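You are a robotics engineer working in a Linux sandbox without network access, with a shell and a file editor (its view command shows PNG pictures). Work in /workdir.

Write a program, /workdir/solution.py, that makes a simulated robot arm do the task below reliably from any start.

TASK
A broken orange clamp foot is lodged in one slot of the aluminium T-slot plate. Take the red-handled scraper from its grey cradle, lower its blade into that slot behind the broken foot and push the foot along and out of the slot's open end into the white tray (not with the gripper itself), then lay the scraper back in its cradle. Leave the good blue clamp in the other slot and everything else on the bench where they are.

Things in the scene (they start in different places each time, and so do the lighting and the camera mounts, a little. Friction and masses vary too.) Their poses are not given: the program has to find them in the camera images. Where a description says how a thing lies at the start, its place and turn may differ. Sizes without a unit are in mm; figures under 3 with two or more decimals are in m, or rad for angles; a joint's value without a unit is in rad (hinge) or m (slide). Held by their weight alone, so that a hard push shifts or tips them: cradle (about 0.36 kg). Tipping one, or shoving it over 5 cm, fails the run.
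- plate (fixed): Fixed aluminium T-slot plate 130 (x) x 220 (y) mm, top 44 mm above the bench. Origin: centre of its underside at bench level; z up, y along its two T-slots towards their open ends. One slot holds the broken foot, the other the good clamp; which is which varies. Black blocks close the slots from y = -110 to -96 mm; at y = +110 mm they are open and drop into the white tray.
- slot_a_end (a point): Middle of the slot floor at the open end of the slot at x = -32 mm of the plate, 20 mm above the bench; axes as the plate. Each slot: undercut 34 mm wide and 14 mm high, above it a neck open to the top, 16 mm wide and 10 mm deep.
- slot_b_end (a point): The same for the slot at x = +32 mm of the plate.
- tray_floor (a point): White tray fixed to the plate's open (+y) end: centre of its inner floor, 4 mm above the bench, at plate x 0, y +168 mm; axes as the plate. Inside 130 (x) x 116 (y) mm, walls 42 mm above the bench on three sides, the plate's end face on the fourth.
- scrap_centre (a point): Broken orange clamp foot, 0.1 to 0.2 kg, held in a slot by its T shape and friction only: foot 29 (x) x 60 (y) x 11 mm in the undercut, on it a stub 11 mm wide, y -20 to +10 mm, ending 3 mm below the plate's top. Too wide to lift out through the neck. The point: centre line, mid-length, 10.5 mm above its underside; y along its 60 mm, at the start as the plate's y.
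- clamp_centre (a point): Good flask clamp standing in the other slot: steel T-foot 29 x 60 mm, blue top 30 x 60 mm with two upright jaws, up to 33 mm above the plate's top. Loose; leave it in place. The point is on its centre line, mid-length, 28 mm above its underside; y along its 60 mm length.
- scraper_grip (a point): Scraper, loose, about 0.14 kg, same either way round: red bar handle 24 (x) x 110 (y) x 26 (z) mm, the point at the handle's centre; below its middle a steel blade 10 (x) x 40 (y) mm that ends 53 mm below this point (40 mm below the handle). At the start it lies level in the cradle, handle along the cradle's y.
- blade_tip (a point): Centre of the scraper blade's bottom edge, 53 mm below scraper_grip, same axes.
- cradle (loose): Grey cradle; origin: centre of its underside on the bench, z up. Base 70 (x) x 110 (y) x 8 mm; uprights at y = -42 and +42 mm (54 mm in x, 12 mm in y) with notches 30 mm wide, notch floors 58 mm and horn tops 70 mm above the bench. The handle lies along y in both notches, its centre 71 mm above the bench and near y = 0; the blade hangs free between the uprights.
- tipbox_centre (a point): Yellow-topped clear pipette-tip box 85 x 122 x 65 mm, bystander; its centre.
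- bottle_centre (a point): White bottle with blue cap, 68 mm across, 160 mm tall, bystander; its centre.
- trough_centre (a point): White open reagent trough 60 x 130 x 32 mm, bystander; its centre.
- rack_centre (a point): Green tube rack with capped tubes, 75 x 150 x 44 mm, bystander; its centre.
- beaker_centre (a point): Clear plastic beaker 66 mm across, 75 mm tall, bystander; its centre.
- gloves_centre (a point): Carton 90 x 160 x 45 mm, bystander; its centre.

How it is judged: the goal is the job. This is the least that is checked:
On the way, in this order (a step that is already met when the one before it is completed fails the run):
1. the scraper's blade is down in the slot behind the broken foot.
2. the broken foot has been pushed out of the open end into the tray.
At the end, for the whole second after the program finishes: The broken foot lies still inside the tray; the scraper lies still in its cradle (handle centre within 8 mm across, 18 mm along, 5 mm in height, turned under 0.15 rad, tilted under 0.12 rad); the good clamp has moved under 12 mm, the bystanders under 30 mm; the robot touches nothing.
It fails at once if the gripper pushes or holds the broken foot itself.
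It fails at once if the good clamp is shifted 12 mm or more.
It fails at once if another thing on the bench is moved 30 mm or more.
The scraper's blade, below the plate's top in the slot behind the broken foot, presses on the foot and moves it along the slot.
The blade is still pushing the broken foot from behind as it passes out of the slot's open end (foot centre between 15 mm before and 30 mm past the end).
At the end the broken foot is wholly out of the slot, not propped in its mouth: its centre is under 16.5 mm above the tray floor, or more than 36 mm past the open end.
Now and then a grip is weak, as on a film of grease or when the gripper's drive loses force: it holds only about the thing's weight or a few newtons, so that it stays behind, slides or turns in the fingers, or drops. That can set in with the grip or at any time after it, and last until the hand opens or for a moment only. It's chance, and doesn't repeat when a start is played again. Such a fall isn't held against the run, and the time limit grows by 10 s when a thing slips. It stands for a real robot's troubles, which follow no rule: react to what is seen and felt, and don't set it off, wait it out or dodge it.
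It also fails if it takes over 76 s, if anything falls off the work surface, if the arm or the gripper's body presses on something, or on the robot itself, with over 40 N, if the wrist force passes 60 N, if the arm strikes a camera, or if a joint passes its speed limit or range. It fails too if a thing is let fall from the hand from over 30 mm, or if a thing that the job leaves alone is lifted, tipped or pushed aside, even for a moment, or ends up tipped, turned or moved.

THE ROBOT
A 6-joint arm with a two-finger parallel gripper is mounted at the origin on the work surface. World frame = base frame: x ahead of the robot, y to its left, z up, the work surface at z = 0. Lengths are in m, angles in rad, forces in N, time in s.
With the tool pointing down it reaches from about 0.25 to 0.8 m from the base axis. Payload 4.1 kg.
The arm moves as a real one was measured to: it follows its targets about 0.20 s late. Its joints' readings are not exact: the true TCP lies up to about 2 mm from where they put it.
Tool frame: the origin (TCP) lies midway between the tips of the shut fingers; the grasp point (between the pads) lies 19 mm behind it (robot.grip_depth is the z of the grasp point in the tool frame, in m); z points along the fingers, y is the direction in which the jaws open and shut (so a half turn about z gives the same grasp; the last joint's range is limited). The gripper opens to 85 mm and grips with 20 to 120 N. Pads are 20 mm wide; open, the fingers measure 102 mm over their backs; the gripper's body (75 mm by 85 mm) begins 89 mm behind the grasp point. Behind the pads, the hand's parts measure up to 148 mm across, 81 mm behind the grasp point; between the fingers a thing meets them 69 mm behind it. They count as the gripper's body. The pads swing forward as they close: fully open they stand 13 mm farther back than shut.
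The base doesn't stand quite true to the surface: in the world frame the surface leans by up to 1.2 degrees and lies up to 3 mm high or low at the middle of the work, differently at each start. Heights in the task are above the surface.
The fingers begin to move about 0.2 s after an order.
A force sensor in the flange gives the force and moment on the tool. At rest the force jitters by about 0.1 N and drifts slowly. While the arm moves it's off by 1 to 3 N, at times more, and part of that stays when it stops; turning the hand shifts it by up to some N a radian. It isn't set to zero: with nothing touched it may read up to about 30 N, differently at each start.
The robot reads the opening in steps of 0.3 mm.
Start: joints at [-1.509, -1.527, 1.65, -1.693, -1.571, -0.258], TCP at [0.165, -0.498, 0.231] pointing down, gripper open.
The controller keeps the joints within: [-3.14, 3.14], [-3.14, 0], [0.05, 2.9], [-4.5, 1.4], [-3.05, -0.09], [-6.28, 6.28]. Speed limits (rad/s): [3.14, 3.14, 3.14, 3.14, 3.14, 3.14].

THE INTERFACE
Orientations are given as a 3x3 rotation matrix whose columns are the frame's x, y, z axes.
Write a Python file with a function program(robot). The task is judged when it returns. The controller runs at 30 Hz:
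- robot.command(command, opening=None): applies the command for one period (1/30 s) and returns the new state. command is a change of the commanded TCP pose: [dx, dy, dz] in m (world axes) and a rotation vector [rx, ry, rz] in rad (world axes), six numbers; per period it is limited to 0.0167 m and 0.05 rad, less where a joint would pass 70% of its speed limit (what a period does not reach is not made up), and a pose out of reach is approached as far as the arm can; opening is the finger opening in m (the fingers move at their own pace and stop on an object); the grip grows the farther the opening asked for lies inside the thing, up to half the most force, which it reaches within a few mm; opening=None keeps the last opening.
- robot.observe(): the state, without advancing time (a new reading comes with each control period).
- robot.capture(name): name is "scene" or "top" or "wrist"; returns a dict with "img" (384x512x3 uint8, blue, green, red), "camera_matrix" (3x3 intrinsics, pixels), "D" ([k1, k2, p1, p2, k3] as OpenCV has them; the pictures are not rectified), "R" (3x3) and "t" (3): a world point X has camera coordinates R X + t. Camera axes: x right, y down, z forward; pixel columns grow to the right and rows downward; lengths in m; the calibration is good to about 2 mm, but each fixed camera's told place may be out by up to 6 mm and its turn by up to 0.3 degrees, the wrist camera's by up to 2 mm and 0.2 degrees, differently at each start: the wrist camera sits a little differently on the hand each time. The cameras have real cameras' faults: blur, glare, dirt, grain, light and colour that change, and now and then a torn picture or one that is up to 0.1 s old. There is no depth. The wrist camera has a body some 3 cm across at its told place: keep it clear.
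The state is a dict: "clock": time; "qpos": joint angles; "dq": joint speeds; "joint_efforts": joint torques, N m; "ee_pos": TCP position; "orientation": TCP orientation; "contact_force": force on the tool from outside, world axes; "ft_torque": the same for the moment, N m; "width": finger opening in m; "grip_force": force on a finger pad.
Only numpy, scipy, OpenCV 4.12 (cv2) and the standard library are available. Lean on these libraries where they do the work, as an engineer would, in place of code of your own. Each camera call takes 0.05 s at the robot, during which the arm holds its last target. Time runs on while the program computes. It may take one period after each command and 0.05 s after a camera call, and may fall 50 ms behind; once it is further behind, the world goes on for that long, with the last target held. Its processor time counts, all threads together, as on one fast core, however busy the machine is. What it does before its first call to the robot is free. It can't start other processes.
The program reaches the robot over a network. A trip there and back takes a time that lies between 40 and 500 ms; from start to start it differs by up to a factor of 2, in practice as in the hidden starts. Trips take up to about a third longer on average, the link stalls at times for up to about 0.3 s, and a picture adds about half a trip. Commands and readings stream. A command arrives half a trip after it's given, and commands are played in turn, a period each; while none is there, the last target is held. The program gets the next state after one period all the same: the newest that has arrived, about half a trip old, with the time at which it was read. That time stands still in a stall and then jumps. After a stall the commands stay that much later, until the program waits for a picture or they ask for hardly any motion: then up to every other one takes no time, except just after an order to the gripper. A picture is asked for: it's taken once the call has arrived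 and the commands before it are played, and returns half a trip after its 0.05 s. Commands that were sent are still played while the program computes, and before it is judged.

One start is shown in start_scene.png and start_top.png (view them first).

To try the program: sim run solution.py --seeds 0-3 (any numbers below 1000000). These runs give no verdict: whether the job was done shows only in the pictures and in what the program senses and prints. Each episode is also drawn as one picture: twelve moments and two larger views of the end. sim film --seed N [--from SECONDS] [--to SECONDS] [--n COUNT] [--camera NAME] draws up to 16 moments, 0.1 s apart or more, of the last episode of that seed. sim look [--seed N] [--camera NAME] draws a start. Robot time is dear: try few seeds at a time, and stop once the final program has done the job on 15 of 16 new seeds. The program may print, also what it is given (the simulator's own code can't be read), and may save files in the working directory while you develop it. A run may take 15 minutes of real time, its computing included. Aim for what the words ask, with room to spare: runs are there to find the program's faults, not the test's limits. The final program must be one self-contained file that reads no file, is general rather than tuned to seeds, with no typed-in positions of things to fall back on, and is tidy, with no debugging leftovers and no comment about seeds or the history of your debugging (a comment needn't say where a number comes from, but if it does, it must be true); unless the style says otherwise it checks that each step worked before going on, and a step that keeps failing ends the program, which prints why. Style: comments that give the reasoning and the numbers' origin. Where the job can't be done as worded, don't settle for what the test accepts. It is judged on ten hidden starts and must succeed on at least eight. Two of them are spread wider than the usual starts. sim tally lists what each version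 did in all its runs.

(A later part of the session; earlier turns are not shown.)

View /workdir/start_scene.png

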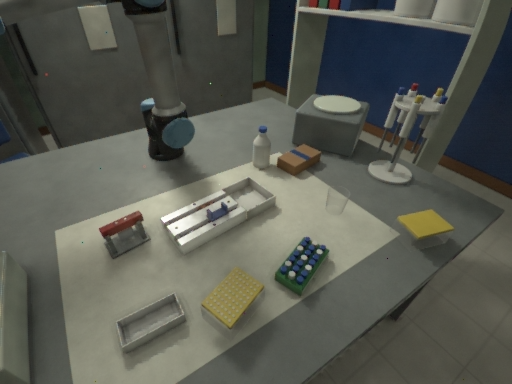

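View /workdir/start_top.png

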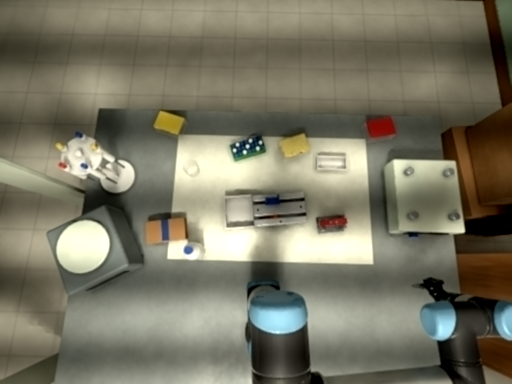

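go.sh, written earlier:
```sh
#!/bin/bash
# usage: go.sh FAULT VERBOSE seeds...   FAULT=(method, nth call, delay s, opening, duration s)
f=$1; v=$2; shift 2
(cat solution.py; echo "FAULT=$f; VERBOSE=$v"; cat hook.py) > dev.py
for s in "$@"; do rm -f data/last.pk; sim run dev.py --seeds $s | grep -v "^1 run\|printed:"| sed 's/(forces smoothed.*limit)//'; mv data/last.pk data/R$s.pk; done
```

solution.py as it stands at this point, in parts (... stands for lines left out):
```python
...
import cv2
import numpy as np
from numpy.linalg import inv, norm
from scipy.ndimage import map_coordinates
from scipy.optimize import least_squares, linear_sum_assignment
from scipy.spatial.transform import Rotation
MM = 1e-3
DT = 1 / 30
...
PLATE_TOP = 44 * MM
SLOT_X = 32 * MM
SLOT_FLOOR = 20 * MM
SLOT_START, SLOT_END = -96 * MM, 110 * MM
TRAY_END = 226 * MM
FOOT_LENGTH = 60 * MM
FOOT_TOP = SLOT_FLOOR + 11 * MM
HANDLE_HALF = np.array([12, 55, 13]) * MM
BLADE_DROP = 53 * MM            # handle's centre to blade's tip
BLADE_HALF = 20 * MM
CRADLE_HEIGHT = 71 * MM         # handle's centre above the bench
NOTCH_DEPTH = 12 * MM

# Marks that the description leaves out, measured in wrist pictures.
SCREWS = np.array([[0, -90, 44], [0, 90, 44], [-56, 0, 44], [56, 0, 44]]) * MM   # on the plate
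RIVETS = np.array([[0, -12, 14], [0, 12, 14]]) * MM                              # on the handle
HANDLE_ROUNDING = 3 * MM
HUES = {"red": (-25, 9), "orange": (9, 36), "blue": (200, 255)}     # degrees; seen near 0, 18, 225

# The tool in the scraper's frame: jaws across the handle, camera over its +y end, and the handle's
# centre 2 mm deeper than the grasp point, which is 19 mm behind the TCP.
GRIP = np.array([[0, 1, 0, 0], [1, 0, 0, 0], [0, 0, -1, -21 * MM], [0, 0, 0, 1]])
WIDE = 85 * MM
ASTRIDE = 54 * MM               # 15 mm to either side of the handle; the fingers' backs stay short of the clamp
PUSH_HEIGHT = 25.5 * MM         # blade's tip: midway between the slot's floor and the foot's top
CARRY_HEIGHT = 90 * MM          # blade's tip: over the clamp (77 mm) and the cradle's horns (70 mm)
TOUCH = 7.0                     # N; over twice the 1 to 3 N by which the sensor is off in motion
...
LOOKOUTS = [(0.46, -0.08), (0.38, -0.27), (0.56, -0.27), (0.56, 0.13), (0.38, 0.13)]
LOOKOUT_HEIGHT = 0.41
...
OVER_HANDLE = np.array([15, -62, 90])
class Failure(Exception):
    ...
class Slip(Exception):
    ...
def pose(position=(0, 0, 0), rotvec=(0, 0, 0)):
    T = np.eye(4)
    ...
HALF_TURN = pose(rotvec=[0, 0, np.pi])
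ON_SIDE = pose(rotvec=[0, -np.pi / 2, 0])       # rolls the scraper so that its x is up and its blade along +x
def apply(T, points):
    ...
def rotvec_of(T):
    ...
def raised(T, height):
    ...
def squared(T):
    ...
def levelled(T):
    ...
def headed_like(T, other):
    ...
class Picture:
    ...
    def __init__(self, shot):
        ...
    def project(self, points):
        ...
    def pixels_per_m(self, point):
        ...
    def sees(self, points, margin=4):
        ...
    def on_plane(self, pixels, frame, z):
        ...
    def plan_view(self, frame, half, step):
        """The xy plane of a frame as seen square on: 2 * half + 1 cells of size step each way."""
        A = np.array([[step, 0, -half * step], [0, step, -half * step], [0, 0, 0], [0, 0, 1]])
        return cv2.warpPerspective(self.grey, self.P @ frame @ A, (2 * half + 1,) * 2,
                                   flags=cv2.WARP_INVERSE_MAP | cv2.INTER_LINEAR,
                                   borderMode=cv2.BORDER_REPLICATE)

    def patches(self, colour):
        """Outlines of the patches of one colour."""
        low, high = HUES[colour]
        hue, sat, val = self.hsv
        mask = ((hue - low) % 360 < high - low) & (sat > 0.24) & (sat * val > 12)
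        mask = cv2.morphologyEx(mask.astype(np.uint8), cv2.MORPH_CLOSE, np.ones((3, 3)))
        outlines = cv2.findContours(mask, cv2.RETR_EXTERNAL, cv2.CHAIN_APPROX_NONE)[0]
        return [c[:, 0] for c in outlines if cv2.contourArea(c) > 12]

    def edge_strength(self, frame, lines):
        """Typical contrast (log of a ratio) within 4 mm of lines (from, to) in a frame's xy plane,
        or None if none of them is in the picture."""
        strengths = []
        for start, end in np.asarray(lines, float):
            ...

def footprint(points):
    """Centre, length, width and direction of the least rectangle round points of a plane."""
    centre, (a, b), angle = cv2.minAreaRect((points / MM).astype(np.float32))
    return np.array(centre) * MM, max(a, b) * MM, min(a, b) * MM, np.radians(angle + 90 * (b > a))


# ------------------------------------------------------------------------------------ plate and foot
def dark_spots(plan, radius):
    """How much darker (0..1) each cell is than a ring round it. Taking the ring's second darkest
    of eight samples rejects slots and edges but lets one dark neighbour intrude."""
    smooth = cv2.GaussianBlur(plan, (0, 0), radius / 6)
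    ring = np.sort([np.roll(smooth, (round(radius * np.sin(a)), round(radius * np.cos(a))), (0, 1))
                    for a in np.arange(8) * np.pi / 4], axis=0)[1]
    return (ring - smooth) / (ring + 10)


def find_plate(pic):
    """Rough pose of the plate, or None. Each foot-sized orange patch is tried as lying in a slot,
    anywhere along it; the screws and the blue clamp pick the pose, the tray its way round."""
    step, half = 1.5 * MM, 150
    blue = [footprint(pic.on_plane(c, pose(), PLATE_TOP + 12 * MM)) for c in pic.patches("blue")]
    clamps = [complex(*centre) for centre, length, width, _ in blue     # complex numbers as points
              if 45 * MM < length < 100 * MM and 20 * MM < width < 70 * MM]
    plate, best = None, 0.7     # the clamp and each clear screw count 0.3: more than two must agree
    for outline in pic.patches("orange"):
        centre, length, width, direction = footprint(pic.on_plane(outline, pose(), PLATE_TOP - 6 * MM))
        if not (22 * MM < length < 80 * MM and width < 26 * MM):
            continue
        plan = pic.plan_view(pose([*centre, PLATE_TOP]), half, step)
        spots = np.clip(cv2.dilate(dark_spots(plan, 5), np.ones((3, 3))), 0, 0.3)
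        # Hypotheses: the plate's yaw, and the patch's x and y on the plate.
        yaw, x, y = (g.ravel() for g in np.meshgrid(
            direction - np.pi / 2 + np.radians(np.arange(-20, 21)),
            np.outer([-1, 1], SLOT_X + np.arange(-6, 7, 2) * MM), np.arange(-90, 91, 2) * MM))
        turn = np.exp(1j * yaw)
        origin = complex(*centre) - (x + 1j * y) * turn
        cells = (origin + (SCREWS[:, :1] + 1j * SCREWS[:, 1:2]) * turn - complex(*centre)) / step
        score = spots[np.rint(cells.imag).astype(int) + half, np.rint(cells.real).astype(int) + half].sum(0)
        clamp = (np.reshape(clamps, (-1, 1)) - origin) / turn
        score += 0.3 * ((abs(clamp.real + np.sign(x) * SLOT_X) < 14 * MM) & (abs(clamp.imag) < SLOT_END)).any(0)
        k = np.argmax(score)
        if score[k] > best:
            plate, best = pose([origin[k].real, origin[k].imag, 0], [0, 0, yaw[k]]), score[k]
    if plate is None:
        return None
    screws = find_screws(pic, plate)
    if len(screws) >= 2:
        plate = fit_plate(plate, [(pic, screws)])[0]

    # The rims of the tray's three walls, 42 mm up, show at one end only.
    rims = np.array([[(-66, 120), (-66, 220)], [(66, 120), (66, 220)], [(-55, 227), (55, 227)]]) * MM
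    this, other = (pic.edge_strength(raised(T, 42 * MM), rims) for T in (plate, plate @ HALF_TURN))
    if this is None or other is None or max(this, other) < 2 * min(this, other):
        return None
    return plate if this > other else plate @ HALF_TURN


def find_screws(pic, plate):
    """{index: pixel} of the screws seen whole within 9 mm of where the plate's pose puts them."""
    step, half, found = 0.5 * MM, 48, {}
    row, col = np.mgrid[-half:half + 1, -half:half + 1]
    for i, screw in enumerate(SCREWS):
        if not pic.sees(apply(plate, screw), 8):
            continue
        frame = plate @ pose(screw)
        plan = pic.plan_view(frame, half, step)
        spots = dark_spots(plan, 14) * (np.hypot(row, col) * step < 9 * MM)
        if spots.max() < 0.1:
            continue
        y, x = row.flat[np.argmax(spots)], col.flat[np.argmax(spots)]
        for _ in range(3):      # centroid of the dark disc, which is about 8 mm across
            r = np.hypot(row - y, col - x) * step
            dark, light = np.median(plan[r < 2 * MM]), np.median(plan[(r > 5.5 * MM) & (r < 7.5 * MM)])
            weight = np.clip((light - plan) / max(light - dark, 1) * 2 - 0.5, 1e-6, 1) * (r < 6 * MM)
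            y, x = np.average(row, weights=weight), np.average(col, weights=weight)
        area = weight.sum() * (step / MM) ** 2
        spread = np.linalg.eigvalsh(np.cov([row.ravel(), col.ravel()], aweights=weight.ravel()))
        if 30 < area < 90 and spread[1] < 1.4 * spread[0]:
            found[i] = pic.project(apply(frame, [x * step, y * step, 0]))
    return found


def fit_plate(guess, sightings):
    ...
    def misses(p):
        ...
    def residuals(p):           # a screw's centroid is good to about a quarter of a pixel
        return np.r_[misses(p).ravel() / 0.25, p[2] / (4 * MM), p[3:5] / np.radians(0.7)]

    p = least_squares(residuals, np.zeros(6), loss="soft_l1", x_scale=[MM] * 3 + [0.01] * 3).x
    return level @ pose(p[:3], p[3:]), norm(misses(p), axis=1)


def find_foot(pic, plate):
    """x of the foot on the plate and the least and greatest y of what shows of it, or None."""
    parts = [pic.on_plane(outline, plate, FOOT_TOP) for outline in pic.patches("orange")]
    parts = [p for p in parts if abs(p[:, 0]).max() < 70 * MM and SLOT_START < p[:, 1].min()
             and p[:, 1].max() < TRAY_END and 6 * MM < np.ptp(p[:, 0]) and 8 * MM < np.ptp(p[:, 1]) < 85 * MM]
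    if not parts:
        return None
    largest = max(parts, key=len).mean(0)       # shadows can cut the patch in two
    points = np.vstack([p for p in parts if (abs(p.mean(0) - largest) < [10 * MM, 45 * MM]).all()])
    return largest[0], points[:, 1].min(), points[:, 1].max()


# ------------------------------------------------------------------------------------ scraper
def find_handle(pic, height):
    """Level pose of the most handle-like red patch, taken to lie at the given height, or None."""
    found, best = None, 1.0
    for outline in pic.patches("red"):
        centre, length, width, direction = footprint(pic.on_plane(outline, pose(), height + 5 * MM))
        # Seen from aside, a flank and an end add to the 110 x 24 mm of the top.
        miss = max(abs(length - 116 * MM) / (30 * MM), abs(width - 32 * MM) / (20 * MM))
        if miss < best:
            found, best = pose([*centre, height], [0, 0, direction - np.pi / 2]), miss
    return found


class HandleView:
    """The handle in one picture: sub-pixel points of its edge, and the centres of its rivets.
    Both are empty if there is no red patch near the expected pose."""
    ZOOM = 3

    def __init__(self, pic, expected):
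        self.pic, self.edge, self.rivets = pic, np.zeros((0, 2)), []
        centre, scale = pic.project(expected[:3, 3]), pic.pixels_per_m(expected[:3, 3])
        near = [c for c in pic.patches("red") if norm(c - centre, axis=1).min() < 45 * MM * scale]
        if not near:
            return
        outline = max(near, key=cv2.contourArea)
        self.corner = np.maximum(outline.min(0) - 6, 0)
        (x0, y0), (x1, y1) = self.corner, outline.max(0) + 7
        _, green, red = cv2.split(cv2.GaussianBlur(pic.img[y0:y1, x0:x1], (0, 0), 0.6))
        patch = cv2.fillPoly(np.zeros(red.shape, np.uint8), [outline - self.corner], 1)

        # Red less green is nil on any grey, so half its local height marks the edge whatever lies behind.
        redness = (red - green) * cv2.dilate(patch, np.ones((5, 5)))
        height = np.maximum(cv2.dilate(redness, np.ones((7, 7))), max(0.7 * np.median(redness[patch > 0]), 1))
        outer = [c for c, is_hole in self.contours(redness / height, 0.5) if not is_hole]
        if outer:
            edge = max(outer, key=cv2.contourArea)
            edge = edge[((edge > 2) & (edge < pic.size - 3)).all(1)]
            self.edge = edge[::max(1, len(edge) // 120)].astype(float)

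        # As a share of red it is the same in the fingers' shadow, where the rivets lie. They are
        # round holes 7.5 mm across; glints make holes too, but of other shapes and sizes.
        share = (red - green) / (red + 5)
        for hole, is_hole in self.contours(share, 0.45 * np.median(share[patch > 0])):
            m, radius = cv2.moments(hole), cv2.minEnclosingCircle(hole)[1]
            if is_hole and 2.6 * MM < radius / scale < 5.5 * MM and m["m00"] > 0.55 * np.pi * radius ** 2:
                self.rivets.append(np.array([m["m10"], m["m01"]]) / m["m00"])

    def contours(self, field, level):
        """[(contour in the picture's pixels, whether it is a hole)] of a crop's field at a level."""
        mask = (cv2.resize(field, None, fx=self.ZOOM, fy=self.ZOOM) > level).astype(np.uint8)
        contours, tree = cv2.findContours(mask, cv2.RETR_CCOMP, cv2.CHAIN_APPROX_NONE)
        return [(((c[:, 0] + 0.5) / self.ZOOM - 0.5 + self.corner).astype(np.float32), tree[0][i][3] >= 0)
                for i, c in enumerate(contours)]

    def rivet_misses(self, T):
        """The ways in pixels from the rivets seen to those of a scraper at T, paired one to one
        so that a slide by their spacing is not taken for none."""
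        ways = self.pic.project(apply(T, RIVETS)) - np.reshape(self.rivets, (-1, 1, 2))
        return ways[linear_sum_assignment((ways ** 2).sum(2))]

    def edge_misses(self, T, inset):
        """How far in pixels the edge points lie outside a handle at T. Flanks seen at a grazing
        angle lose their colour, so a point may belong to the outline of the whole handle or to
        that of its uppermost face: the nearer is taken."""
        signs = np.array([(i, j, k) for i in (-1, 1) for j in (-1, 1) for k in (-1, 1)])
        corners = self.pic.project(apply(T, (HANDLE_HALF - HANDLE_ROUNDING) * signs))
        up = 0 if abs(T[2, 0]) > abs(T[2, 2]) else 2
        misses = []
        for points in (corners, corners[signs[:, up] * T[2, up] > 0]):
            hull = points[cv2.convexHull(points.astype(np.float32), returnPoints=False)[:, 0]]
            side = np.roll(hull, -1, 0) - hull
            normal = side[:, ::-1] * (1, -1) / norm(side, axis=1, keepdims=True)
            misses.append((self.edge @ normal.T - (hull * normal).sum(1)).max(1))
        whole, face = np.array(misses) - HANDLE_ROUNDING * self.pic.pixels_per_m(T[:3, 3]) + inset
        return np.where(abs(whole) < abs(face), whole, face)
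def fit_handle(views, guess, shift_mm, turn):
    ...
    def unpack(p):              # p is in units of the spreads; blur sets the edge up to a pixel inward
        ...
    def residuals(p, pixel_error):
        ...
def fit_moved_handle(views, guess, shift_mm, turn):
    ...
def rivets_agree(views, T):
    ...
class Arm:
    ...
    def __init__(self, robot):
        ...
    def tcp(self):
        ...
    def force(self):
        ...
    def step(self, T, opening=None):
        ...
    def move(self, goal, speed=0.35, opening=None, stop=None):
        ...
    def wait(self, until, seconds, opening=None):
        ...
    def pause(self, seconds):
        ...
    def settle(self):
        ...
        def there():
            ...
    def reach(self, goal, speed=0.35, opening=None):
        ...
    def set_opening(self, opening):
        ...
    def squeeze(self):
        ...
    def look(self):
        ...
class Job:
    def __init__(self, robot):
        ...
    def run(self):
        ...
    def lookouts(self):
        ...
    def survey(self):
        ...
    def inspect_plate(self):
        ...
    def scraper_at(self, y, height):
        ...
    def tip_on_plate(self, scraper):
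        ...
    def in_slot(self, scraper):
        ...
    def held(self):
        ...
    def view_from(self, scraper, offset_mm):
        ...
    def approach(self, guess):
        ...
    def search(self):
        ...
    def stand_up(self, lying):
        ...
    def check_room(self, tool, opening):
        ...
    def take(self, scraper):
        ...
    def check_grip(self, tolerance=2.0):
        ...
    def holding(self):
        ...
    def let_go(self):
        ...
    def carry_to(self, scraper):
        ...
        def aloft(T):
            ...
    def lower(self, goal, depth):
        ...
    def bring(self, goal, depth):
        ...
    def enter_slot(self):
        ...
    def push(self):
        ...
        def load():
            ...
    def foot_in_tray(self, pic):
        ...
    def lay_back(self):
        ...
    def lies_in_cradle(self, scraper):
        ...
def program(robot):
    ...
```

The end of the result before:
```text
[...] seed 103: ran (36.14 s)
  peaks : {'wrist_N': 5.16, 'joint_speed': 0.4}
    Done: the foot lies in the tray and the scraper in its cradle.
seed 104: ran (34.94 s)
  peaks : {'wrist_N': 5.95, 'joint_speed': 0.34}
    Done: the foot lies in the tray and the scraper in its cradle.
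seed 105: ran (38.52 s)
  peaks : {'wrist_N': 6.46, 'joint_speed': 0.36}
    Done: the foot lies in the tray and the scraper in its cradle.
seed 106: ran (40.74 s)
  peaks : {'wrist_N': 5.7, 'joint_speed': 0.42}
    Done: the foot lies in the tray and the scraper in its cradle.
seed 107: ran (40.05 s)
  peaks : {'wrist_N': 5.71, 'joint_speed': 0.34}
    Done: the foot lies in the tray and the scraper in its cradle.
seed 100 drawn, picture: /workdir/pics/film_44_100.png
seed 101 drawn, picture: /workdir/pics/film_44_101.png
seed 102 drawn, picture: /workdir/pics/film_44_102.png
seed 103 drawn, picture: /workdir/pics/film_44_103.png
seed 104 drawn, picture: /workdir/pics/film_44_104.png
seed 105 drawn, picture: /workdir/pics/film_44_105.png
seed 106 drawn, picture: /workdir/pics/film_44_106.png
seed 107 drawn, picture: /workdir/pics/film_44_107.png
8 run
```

```bash
cd /workdir; ./go.sh None 1 102; python3 - <<'E'
import pickle,cv2,numpy as np
r=pickle.load(open('data/R102.pk','rb'));I=[]
for k in range(4,min(20,len(r['pics']))):
    i=cv2.resize(r['pics'][k][1]['img'][130:340,230:330],None,fx=2.4,fy=2.4,interpolation=cv2.INTER_CUBIC);cv2.putText(i,'%d %.1f'%(k,r['pics'][k][2]['clock']),(5,20),0,.7,(0,255,255),2);I.append(i)
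while len(I)<16:I.append(I[0]*0)
cv2.imwrite('m.png',np.vstack([np.hstack(I[:8]),np.hstack(I[8:])]))
E
```

View /workdir/m.png

```text
seed 102: ran (41.02 s, 0.6 s of it while the program computed)
  peaks : {'wrist_N': 6.99, 'joint_speed': 0.39}
      0.0-2.8 survey [ 455.9 -298.    71.     0.     0.    22.5] 
      2.8-5.5 inspect_plate  
      5.5-9.7 approach [ 450.6 -300.    63.3    0.4    0.    24.7] 
      9.7-13.0 take  [ 0.4 -0.5  0.2 -0.1  0.  -0. ]
      13.0-19.5 enter_slot  
      19.5-27.0 push  
      27.0-36.7 lay_back  
      36.7-37.9 let_go [ 450.6 -300.    64.8    0.4    0.1   24.7] 
      37.9-39.5 lies_in_cradle True 
    Done: the foot lies in the tray and the scraper in its cradle.
seed 102 drawn, picture: /workdir/pics/film_45_102.png
```

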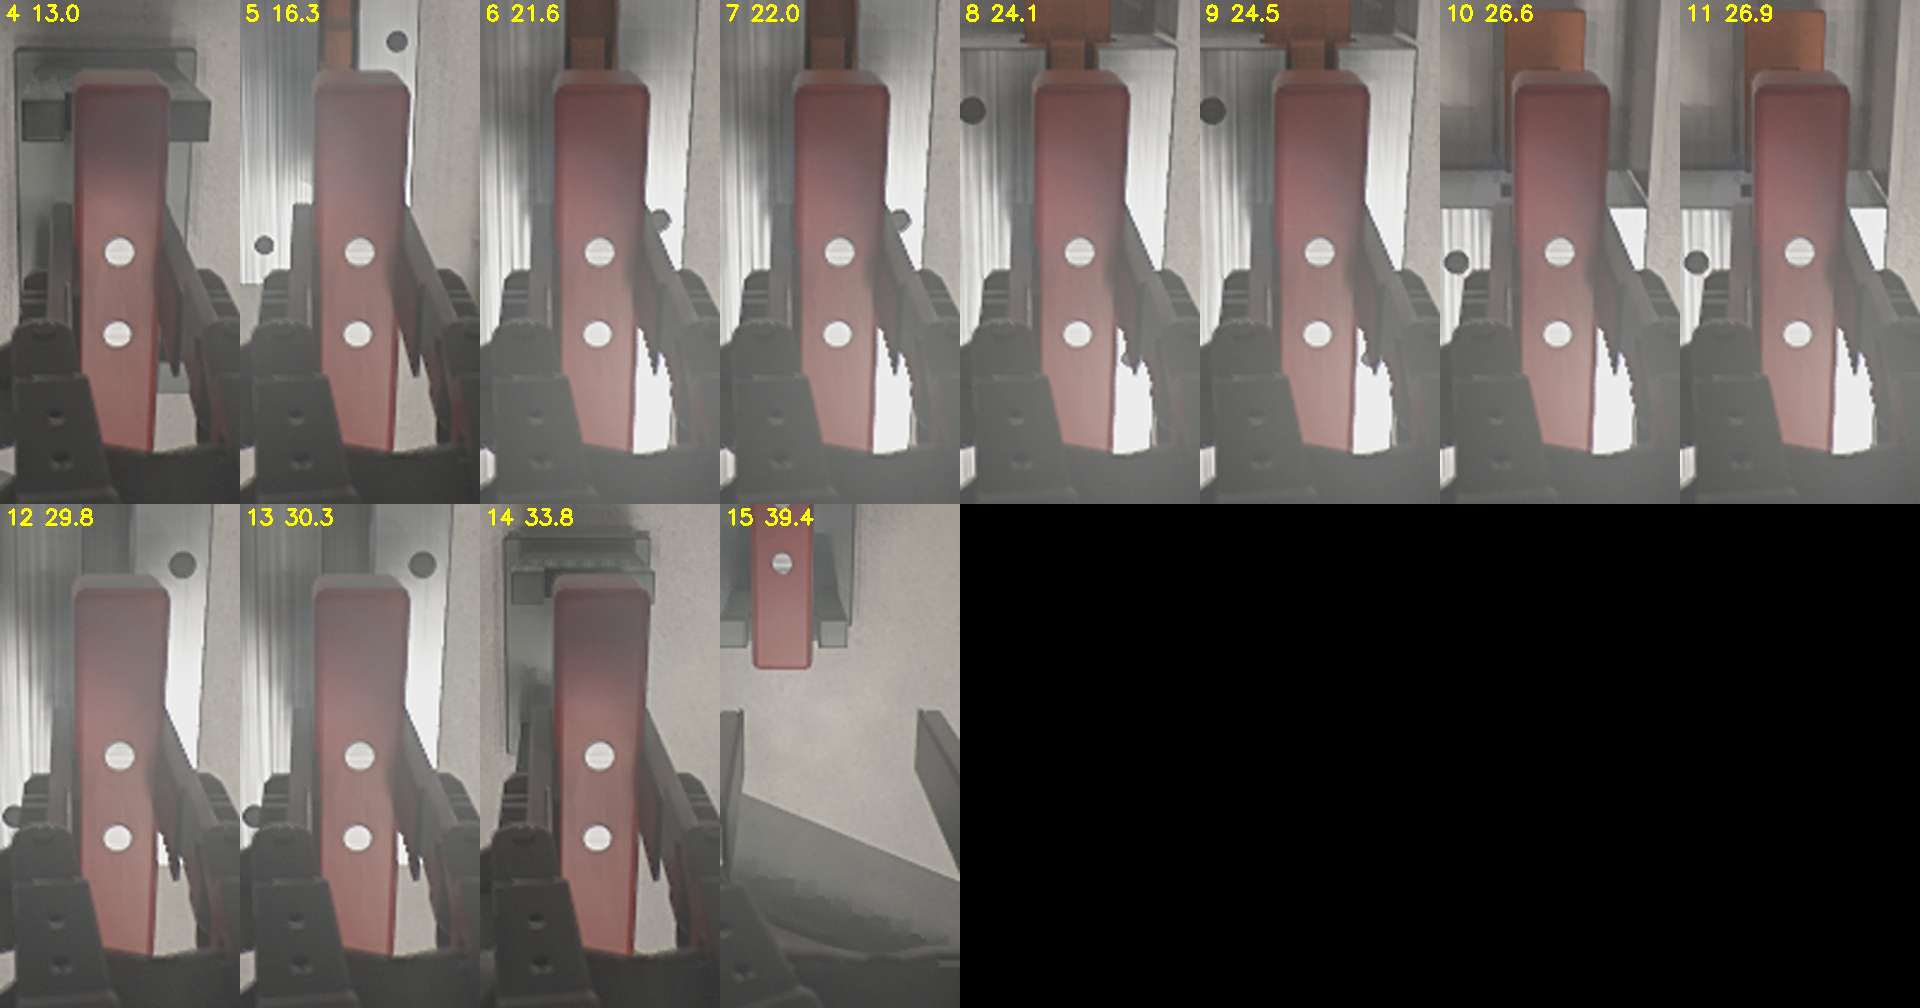

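```bash
cd /workdir; cp solution.py v1.py; python3 - <<'E'
s=open('solution.py').read()
def rep(a,b):
    global s
    assert s.count(a)==1,a
    s=s.replace(a,b)
rep('''    def patches(self, colour):
        """Outlines of the patches of one colour."""
        low, high = HUES[colour]
        hue, sat, val = self.hsv
        mask = ((hue - low) % 360 < high - low) & (sat > 0.24) & (sat * val > 12)
        mask = cv2.morphologyEx(mask.astype(np.uint8), cv2.MORPH_CLOSE, np.ones((3, 3)))
        outlines = cv2.findContours(mask, cv2.RETR_EXTERNAL, cv2.CHAIN_APPROX_NONE)[0]
        return [c[:, 0] for c in outlines if cv2.contourArea(c) > 12]
''','''    def patches(self, colour, saturations=(VIVID, PALE)):
        """Outlines of the patches of one colour, taken at each of the given least saturations."""
        low, high = HUES[colour]
        hue, sat, val = self.hsv
        coloured = (np.where(hue > high, hue - 360, hue) > low) & (sat * val > 10)
        outlines = []
        for least in saturations:
            mask = cv2.morphologyEx((coloured & (sat > least)).astype(np.uint8), cv2.MORPH_CLOSE, np.ones((3, 3)))
            outlines += cv2.findContours(mask, cv2.RETR_EXTERNAL, cv2.CHAIN_APPROX_NONE)[0]
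        return [c[:, 0] for c in outlines if cv2.contourArea(c) > 12]
''')
rep('''HANDLE_ROUNDING = 3 * MM
''','''SCREW_RADIUS, RIVET_RADIUS = 4.2 * MM, 3.8 * MM
HANDLE_ROUNDING = 3 * MM
''')
rep('''seen near 0, 18, 225
''','''seen near 0, 18, 225
VIVID, PALE = 0.24, 0.13        # least saturation of these colours: in clear pictures, and under glare
''')
a=s.index('# ------------------------------------------------------------------------------------ plate and foot');b=s.index('def find_plate')
s=s[:a]+'''def dark_spots(field, ring_radius):
    """How much darker (0..1) each cell is than a ring round it. Taking the ring's second darkest
    of eight samples rejects slots and edges but lets one dark neighbour intrude."""
    smooth = cv2.GaussianBlur(field, (0, 0), ring_radius / 6)
    ring = np.sort([np.roll(smooth, (round(ring_radius * np.sin(a)), round(ring_radius * np.cos(a))), (0, 1))
                    for a in np.arange(8) * np.pi / 4], axis=0)[1]
    return (ring - smooth) / (ring + 10)


def disc_centre(field, x, y, radius, ovalness):
    """Sub-cell centre (x, y) of the dark disc near x, y. None if it is not of about the given radius,
    or if its axes differ by more than a factor ovalness, as when it is half hidden."""
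    row, col = np.indices(field.shape)
    for _ in range(3):
        r = np.hypot(row - y, col - x) / radius
        dark, light = np.median(field[r < 0.5]), np.median(field[(r > 1.3) & (r < 1.8)])
        weight = np.clip((light - field) / max(light - dark, 1) * 2 - 0.5, 1e-6, 1) * (r < 1.45)
        y, x = np.average(row, weights=weight), np.average(col, weights=weight)
    inside = weight > 0
    narrow, wide = np.sqrt(np.linalg.eigvalsh(np.cov([row[inside], col[inside]], aweights=weight[inside])))
    return np.array([x, y]) if 0.7 < 2 * wide / radius < 1.3 and wide < ovalness * narrow else None


# ------------------------------------------------------------------------------------ plate and foot
'''+s[b:]
a=s.index('        y, x = row.flat[np.argmax(spots)]');b=s.index('    return found\n\n\ndef fit_plate')
s=s[:a]+'''        centre = disc_centre(plan, *cv2.minMaxLoc(spots)[3], SCREW_RADIUS / step, 1.18)
        if centre is not None:
            found[i] = pic.project(apply(frame, [*(centre - half) * step, 0]))
'''+s[b:]
rep('''def find_foot(pic, plate):
    """x of the foot on the plate and the least and greatest y of what shows of it, or None."""
    parts = [pic.on_plane(outline, plate, FOOT_TOP) for outline in pic.patches("orange")]
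    parts = [p for p in parts if abs(p[:, 0]).max() < 70 * MM and SLOT_START < p[:, 1].min()
             and p[:, 1].max() < TRAY_END and 6 * MM < np.ptp(p[:, 0]) and 8 * MM < np.ptp(p[:, 1]) < 85 * MM]
    if not parts:
        return None
    largest = max(parts, key=len).mean(0)       # shadows can cut the patch in two
    points = np.vstack([p for p in parts if (abs(p.mean(0) - largest) < [10 * MM, 45 * MM]).all()])
    return largest[0], points[:, 1].min(), points[:, 1].max()
''','''def find_foot(pic, plate):
    """x of the foot on the plate and the least and greatest y of what shows of it, or None."""
    for saturation in (VIVID, PALE):
        parts = [pic.on_plane(outline, plate, FOOT_TOP) for outline in pic.patches("orange", [saturation])]
        parts = [p for p in parts if abs(p[:, 0]).max() < 70 * MM and SLOT_START < p[:, 1].min()
                 and p[:, 1].max() < TRAY_END and 6 * MM < np.ptp(p[:, 0]) and 8 * MM < np.ptp(p[:, 1]) < 85 * MM]
        if parts:
            largest = max(parts, key=len).mean(0)       # shadows can cut the patch in two
            points = np.vstack([p for p in parts if (abs(p.mean(0) - largest) < [10 * MM, 45 * MM]).all()])
            return largest[0], points[:, 1].min(), points[:, 1].max()
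    return None
''')
a=s.index('class HandleView');b=s.index('    def rivet_misses')
s=s[:a]+'''class HandleView:
    """The handle in one picture: sub-pixel points of its edge, and the centres of its rivets.
    Either is empty if it is not seen near the expected pose."""

    def __init__(self, pic, expected):
        self.pic = pic
        centre = pic.project(expected[:3, 3])
        scale = pic.pixels_per_m(apply(expected, RIVETS.mean(0)))
        self.edge, self.rivets = self.find_edge(centre, scale), self.find_rivets(centre, scale)

    def crop(self, low, high):
        """The corner, and the red and green, of a part of the picture."""
        x0, y0 = np.clip(low, 0, self.pic.size - 8).astype(int)
        x1, y1 = np.maximum(high, 8).astype(int)
        _, green, red = cv2.split(cv2.GaussianBlur(self.pic.img[y0:y1, x0:x1], (0, 0), 0.6))
        return np.array([x0, y0]), red, green

    def find_edge(self, centre, scale):
        # A patch of over three times the handle's top has run into a reddish background.
        near = [c for c in self.pic.patches("red") if norm(c - centre, axis=1).min() < 45 * MM * scale
                and cv2.contourArea(c) < 3 * 24 * 110 * (MM * scale) ** 2]
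        if not near:
            return np.zeros((0, 2))
        outline = max(near, key=cv2.contourArea)
        corner, red, green = self.crop(outline.min(0) - 6, outline.max(0) + 7)
        patch = cv2.fillPoly(np.zeros(red.shape, np.uint8), [outline - corner], 1)
        # Red less green is nil on any grey, so half its local height marks the edge whatever lies behind.
        redness = (red - green) * cv2.dilate(patch, np.ones((5, 5)))
        height = np.maximum(cv2.dilate(redness, np.ones((7, 7))), max(0.7 * np.median(redness[patch > 0]), 1))
        zoom = 3
        mask = (cv2.resize(redness / height, None, fx=zoom, fy=zoom) > 0.5).astype(np.uint8)
        contours = cv2.findContours(mask, cv2.RETR_EXTERNAL, cv2.CHAIN_APPROX_NONE)[0]
        if not contours:
            return np.zeros((0, 2))
        edge = (max(contours, key=cv2.contourArea)[:, 0] + 0.5) / zoom - 0.5 + corner
        edge = edge[((edge > 2) & (edge < self.pic.size - 3)).all(1)]
        return edge[::max(1, len(edge) // 120)]

    def find_rivets(self, centre, scale):
        """The rivets are grey discs ringed by red. Red less green as a share of red is the same in
        the fingers' shadow, and judging each disc against its own ring sees through glare."""
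        corner, red, green = self.crop(centre - 75 * MM * scale, centre + 75 * MM * scale)
        share = 255 * np.maximum(red - green, 0) / (red + 5)
        radius = RIVET_RADIUS * scale
        spots, rivets = dark_spots(share, 1.7 * radius), []
        for _ in range(4):
            _, strength, _, peak = cv2.minMaxLoc(spots)
            if strength < 0.55 or len(rivets) == 2:
                break
            cv2.circle(spots, peak, round(2.5 * radius), 0, -1)
            disc = disc_centre(share, *peak, radius, 1.8)       # seen aslant they are oval
            if disc is not None:
                rivets.append(disc + corner)
        return rivets

'''+s[b:]
open('solution.py','w').write(s)
E
cat > t8.py <<'E'
from solution import *
import v1,pickle,glob,time
np.set_printoptions(suppress=True,precision=1,linewidth=250,legacy="1.25")
f6=lambda T:np.round(np.r_[T[:3,3]*1e3,np.degrees(rotvec_of(T))],1)
for f in sorted(glob.glob('data/R*.pk')):
    r=pickle.load(open(f,'rb'));P=[Picture(c[1]) for c in r['pics']];T=[np.vstack([np.c_[c[2]["orientation"], c[2]["ee_pos"]], [0, 0, 0, 1]]) for c in r['pics']]
    t=time.time();pl=find_plate(P[0]);g=headed_like(find_handle(P[0],.071),pl);t0=time.time()-t
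    sc=find_screws(P[1],pl);pl,m=fit_plate(pl,[(P[1],sc)]);k=2 if T[2][2,3]<.142 and abs(T[2][1,3]-T[1][1,3])>.05 else 3
    V=[HandleView(P[k],g)];A,e=fit_handle(V,g,[20,20,8],[.012,.012,.3]);V.append(HandleView(P[k+1],A));A,e2=fit_handle(V,A,[20,20,20],[.012,.012,.3])
    print(f[5:],round(t0,2),len(sc),len(v1.find_screws(v1.Picture(r['pics'][1][1]),pl)),round(m.max(),2),np.array(find_foot(P[1],pl))*1e3,f6(A),round(e,2),round(e2,2),[len(v.rivets) for v in V],rivets_agree(V,A))
    o=[];t=time.time()
    for p,tc,c in zip(P,T,r['pics']):
        if .015<c[2]['width']<.026:
            v=HandleView(p,tc@inv(GRIP));o.append(v.rivet_misses(tc@inv(GRIP))[:,1])
    print('     ',*o,round((time.time()-t)/len(o),3))
E
OMP_NUM_THREADS=1 python3 t8.py
```

```text
R102.pk 0.13 4 4 0.22 [ 33.4 -11.8  37.6] [ 450.6 -300.    63.2    0.4    0.    24.7] 0.99 0.99 [2, 2] True
      [0.7 0.4] [0.7 0.4] [0.3 0.6] [0.4 0.7] [0.3 0.6] [0.3 0.7] [0.3 0.6] [0.3 0.7] [0.8 0.5] [0.7 0.4] [0.4 0.7] 0.021
R2.pk 0.09 4 4 0.1 [33.6 -0.1 57.2] [ 610.9 -267.1   66.     0.8   -0.2   27.1] 0.99 0.97 [2, 2] True
      [0.4 0.4] [0.3 0.5] [0.3 0.5] [0.4 0.2] [0.3 0.5] [0.4 0.6] [0.4 0.4] 0.024
R20.pk 0.08 4 4 0.45 [-33.9 -29.1  31.2] [ 424.4 -350.3   76.    -0.2    0.3   18.5] 1.0 0.96 [2, 2] True
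      [10.8  8.4] [10.8  8.3] [1.  0.4] [0.8 0.4] [0.7 0.4] [0.8 0.5] [0.7 0.4] [0.9 0.5] [1.  0.4] 0.024
R21.pk 0.1 4 4 0.13 [-33.4  14.8  74.2] [ 428.9 -367.6   77.8   -0.    -0.1  -15.6] 1.0 0.96 [2, 2] True
      [0.4 0.3] [0.2 0.2] [0.2 0.1] [0.2 0.2] [0.  0.1] [0.3 0.3] [0.4 0.3] 0.017
R22.pk 0.07 4 4 0.1 [-33.8  15.2  74. ] [ 597.  -254.1   69.3    0.4   -0.1   -4.1] 1.0 0.97 [2, 2] True
      [ 0.2 -0.1] [ 0.1 -0.1] [ 0.1 -0.2] [ 0.  -0.2] [ 0.  -0.1] [0.3 0. ] [ 0.2 -0. ] 0.017
R23.pk 0.06 4 4 0.08 [33.  -9.1 50. ] [ 456.7 -373.5   78.7   -0.1   -0.4    2.8] 1.0 0.98 [2, 2] True
      [0.6 0.3] [0.4 0.3] [0.3 0.2] [0.3 0.2] [0.4 0.2] [0.5 0.4] [0.6 0.4] 0.016
R24.pk 0.09 4 4 0.18 [33.5  6.3 66. ] [ 366.3 -419.2   60.8    0.6   -0.2  -25.9] 1.0 0.95 [2, 2] True
      [-0.5 -0. ] [-0.6 -0.2] [-0.6 -0.2] [-0.5 -0.2] [-0.6 -0.2] [-0.5 -0.1] [-0.5  0. ] 0.016
R3.pk 0.07 3 3 0.17 [ 33.5 -25.6  33.2] [ 422.9 -274.5   65.1    0.7   -0.3  -11.9] 1.0 0.99 [2, 2] True
      [0.3 0.3] [0.2 0.1] [0.2 0.1] [0.1 0.1] [0.1 0. ] [0.4 0.3] 0.016
R30.pk 0.06 4 4 0.14 [-33.9   8.4  68.8] [ 464.7 -361.3   72.1   -0.1   -0.2    6.8] 1.0 1.0 [2, 2] True
      [0.3 0.5] [0.2 0.4] [-11.8  -9.7] [-11.7  -9.7] [-0.1 -0.1] [-0.1 -0.1] [-0.2 -0.1] [-0.1 -0. ] [0.  0.1] 0.016
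R31.pk 0.08 4 4 0.21 [33.3 -6.6 42. ] [ 364.  -369.5   65.7    0.6    0.3  -11.8] 1.0 1.0 [2, 2] True
      [0.5 0. ] [ 0.4 -0. ] [ 0.4 -0.2] [ 0.3 -0.2] [ 0.3 -0.2] [ 0.3 -0.1] [ 0.3 -0.1] [ 0.3 -0.1] [ 0.3 -0. ] [ 0.3 -0. ] [0.3 0. ] [ 0.4 -0.2] [ 0.4 -0.3] [ 0.4 -0.1] 0.022
R32.pk 0.06 4 4 0.16 [-33.6  13.5  73.3] [ 633.2 -336.3   74.1    0.5   -0.    -4.9] 1.0 1.0 [2, 2] True
      [0.3 0.5] [0.2 0.3] [0.  0.1] [-0.   0.1] [-0.1  0. ] [-0.  0.] [0.1 0.2] [0.1 0.3] 0.015
R33.pk 0.06 4 4 0.12 [32.9 -6.8 52. ] [ 547.5 -372.5   71.     0.4    0.2   17.6] 0.99 1.0 [2, 2] True
      [0.5 0.3] [-0.4 -0.2] [-0.6 -0.3] [-0.9 -0.6] [-0.6 -0.2] [-0.4 -0.1] [-0.1 -0. ] 0.015
R34.pk 0.06 4 4 0.12 [-33.9   4.9  64.8] [ 437.4 -285.1   67.6    0.6    0.1   24.1] 1.0 1.0 [2, 2] True
      [0.7 0.8] [0.7 0.6] [0.7 0.6] [0.6 0.5] [0.7 0.6] [0.9 0.8] [33.8 42.8] [0.4 0.5] [0.4 0.4] 0.02
R35.pk 0.1 4 4 0.16 [-34.  -31.3  28.6] [ 407.7 -363.6   66.1    0.6    0.2  -26.5] 1.0 0.99 [2, 2] True
      [ 0.4 -0.1] [0.1 0.5] [-16.9] [-16.9] [0.1 0.3] [3.1 2.2] [2.4 3.2] [-0.   0.3] [-0.1  0.1] [ 0.1 -0.1] [0.1 0.4] [ 0.2 -0. ] 0.019
R36.pk 0.09 3 3 0.1 [ 33.7 -24.8  34.7] [ 553.3 -257.9   71.3    0.3   -0.2  -16.8] 1.0 0.99 [2, 2] True
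      [-0.3 -0.3] [-0.3 -0. ] [19.1 24.5] [19.1 24.5] [ 0.  -0.6] [-0.1 -0.6] [-0.1 -0.6] [-0.2 -0.6] [ 0.1 -0.5] [-0.4 -0. ] 0.022
R37.pk 0.07 4 4 0.12 [ 33.5 -26.2  32.6] [ 359.7 -430.5   77.2   -0.4   -0.   -12.1] 1.0 0.99 [2, 2] True
      [0.2 0.4] [0.2 0.3] [0.2 0.2] [0.1 0.2] [0.1 0.3] [0.3 0.4] [2.3 3.2] [2.3 3.3] 0.021
R38.pk 0.07 4 4 0.13 [-33.6 -29.7  29.7] [ 449.6 -425.4   77.1   -0.4   -0.6   -5.5] 1.0 0.97 [2, 2] True
      [0.4 0.1] [0.1 0. ] [ 0.  -0.1] [-0.1 -0.2] [-0.1 -0.3] [-0.2 -0.2] [0.1 0.1] [0.2 0. ] 0.02
```

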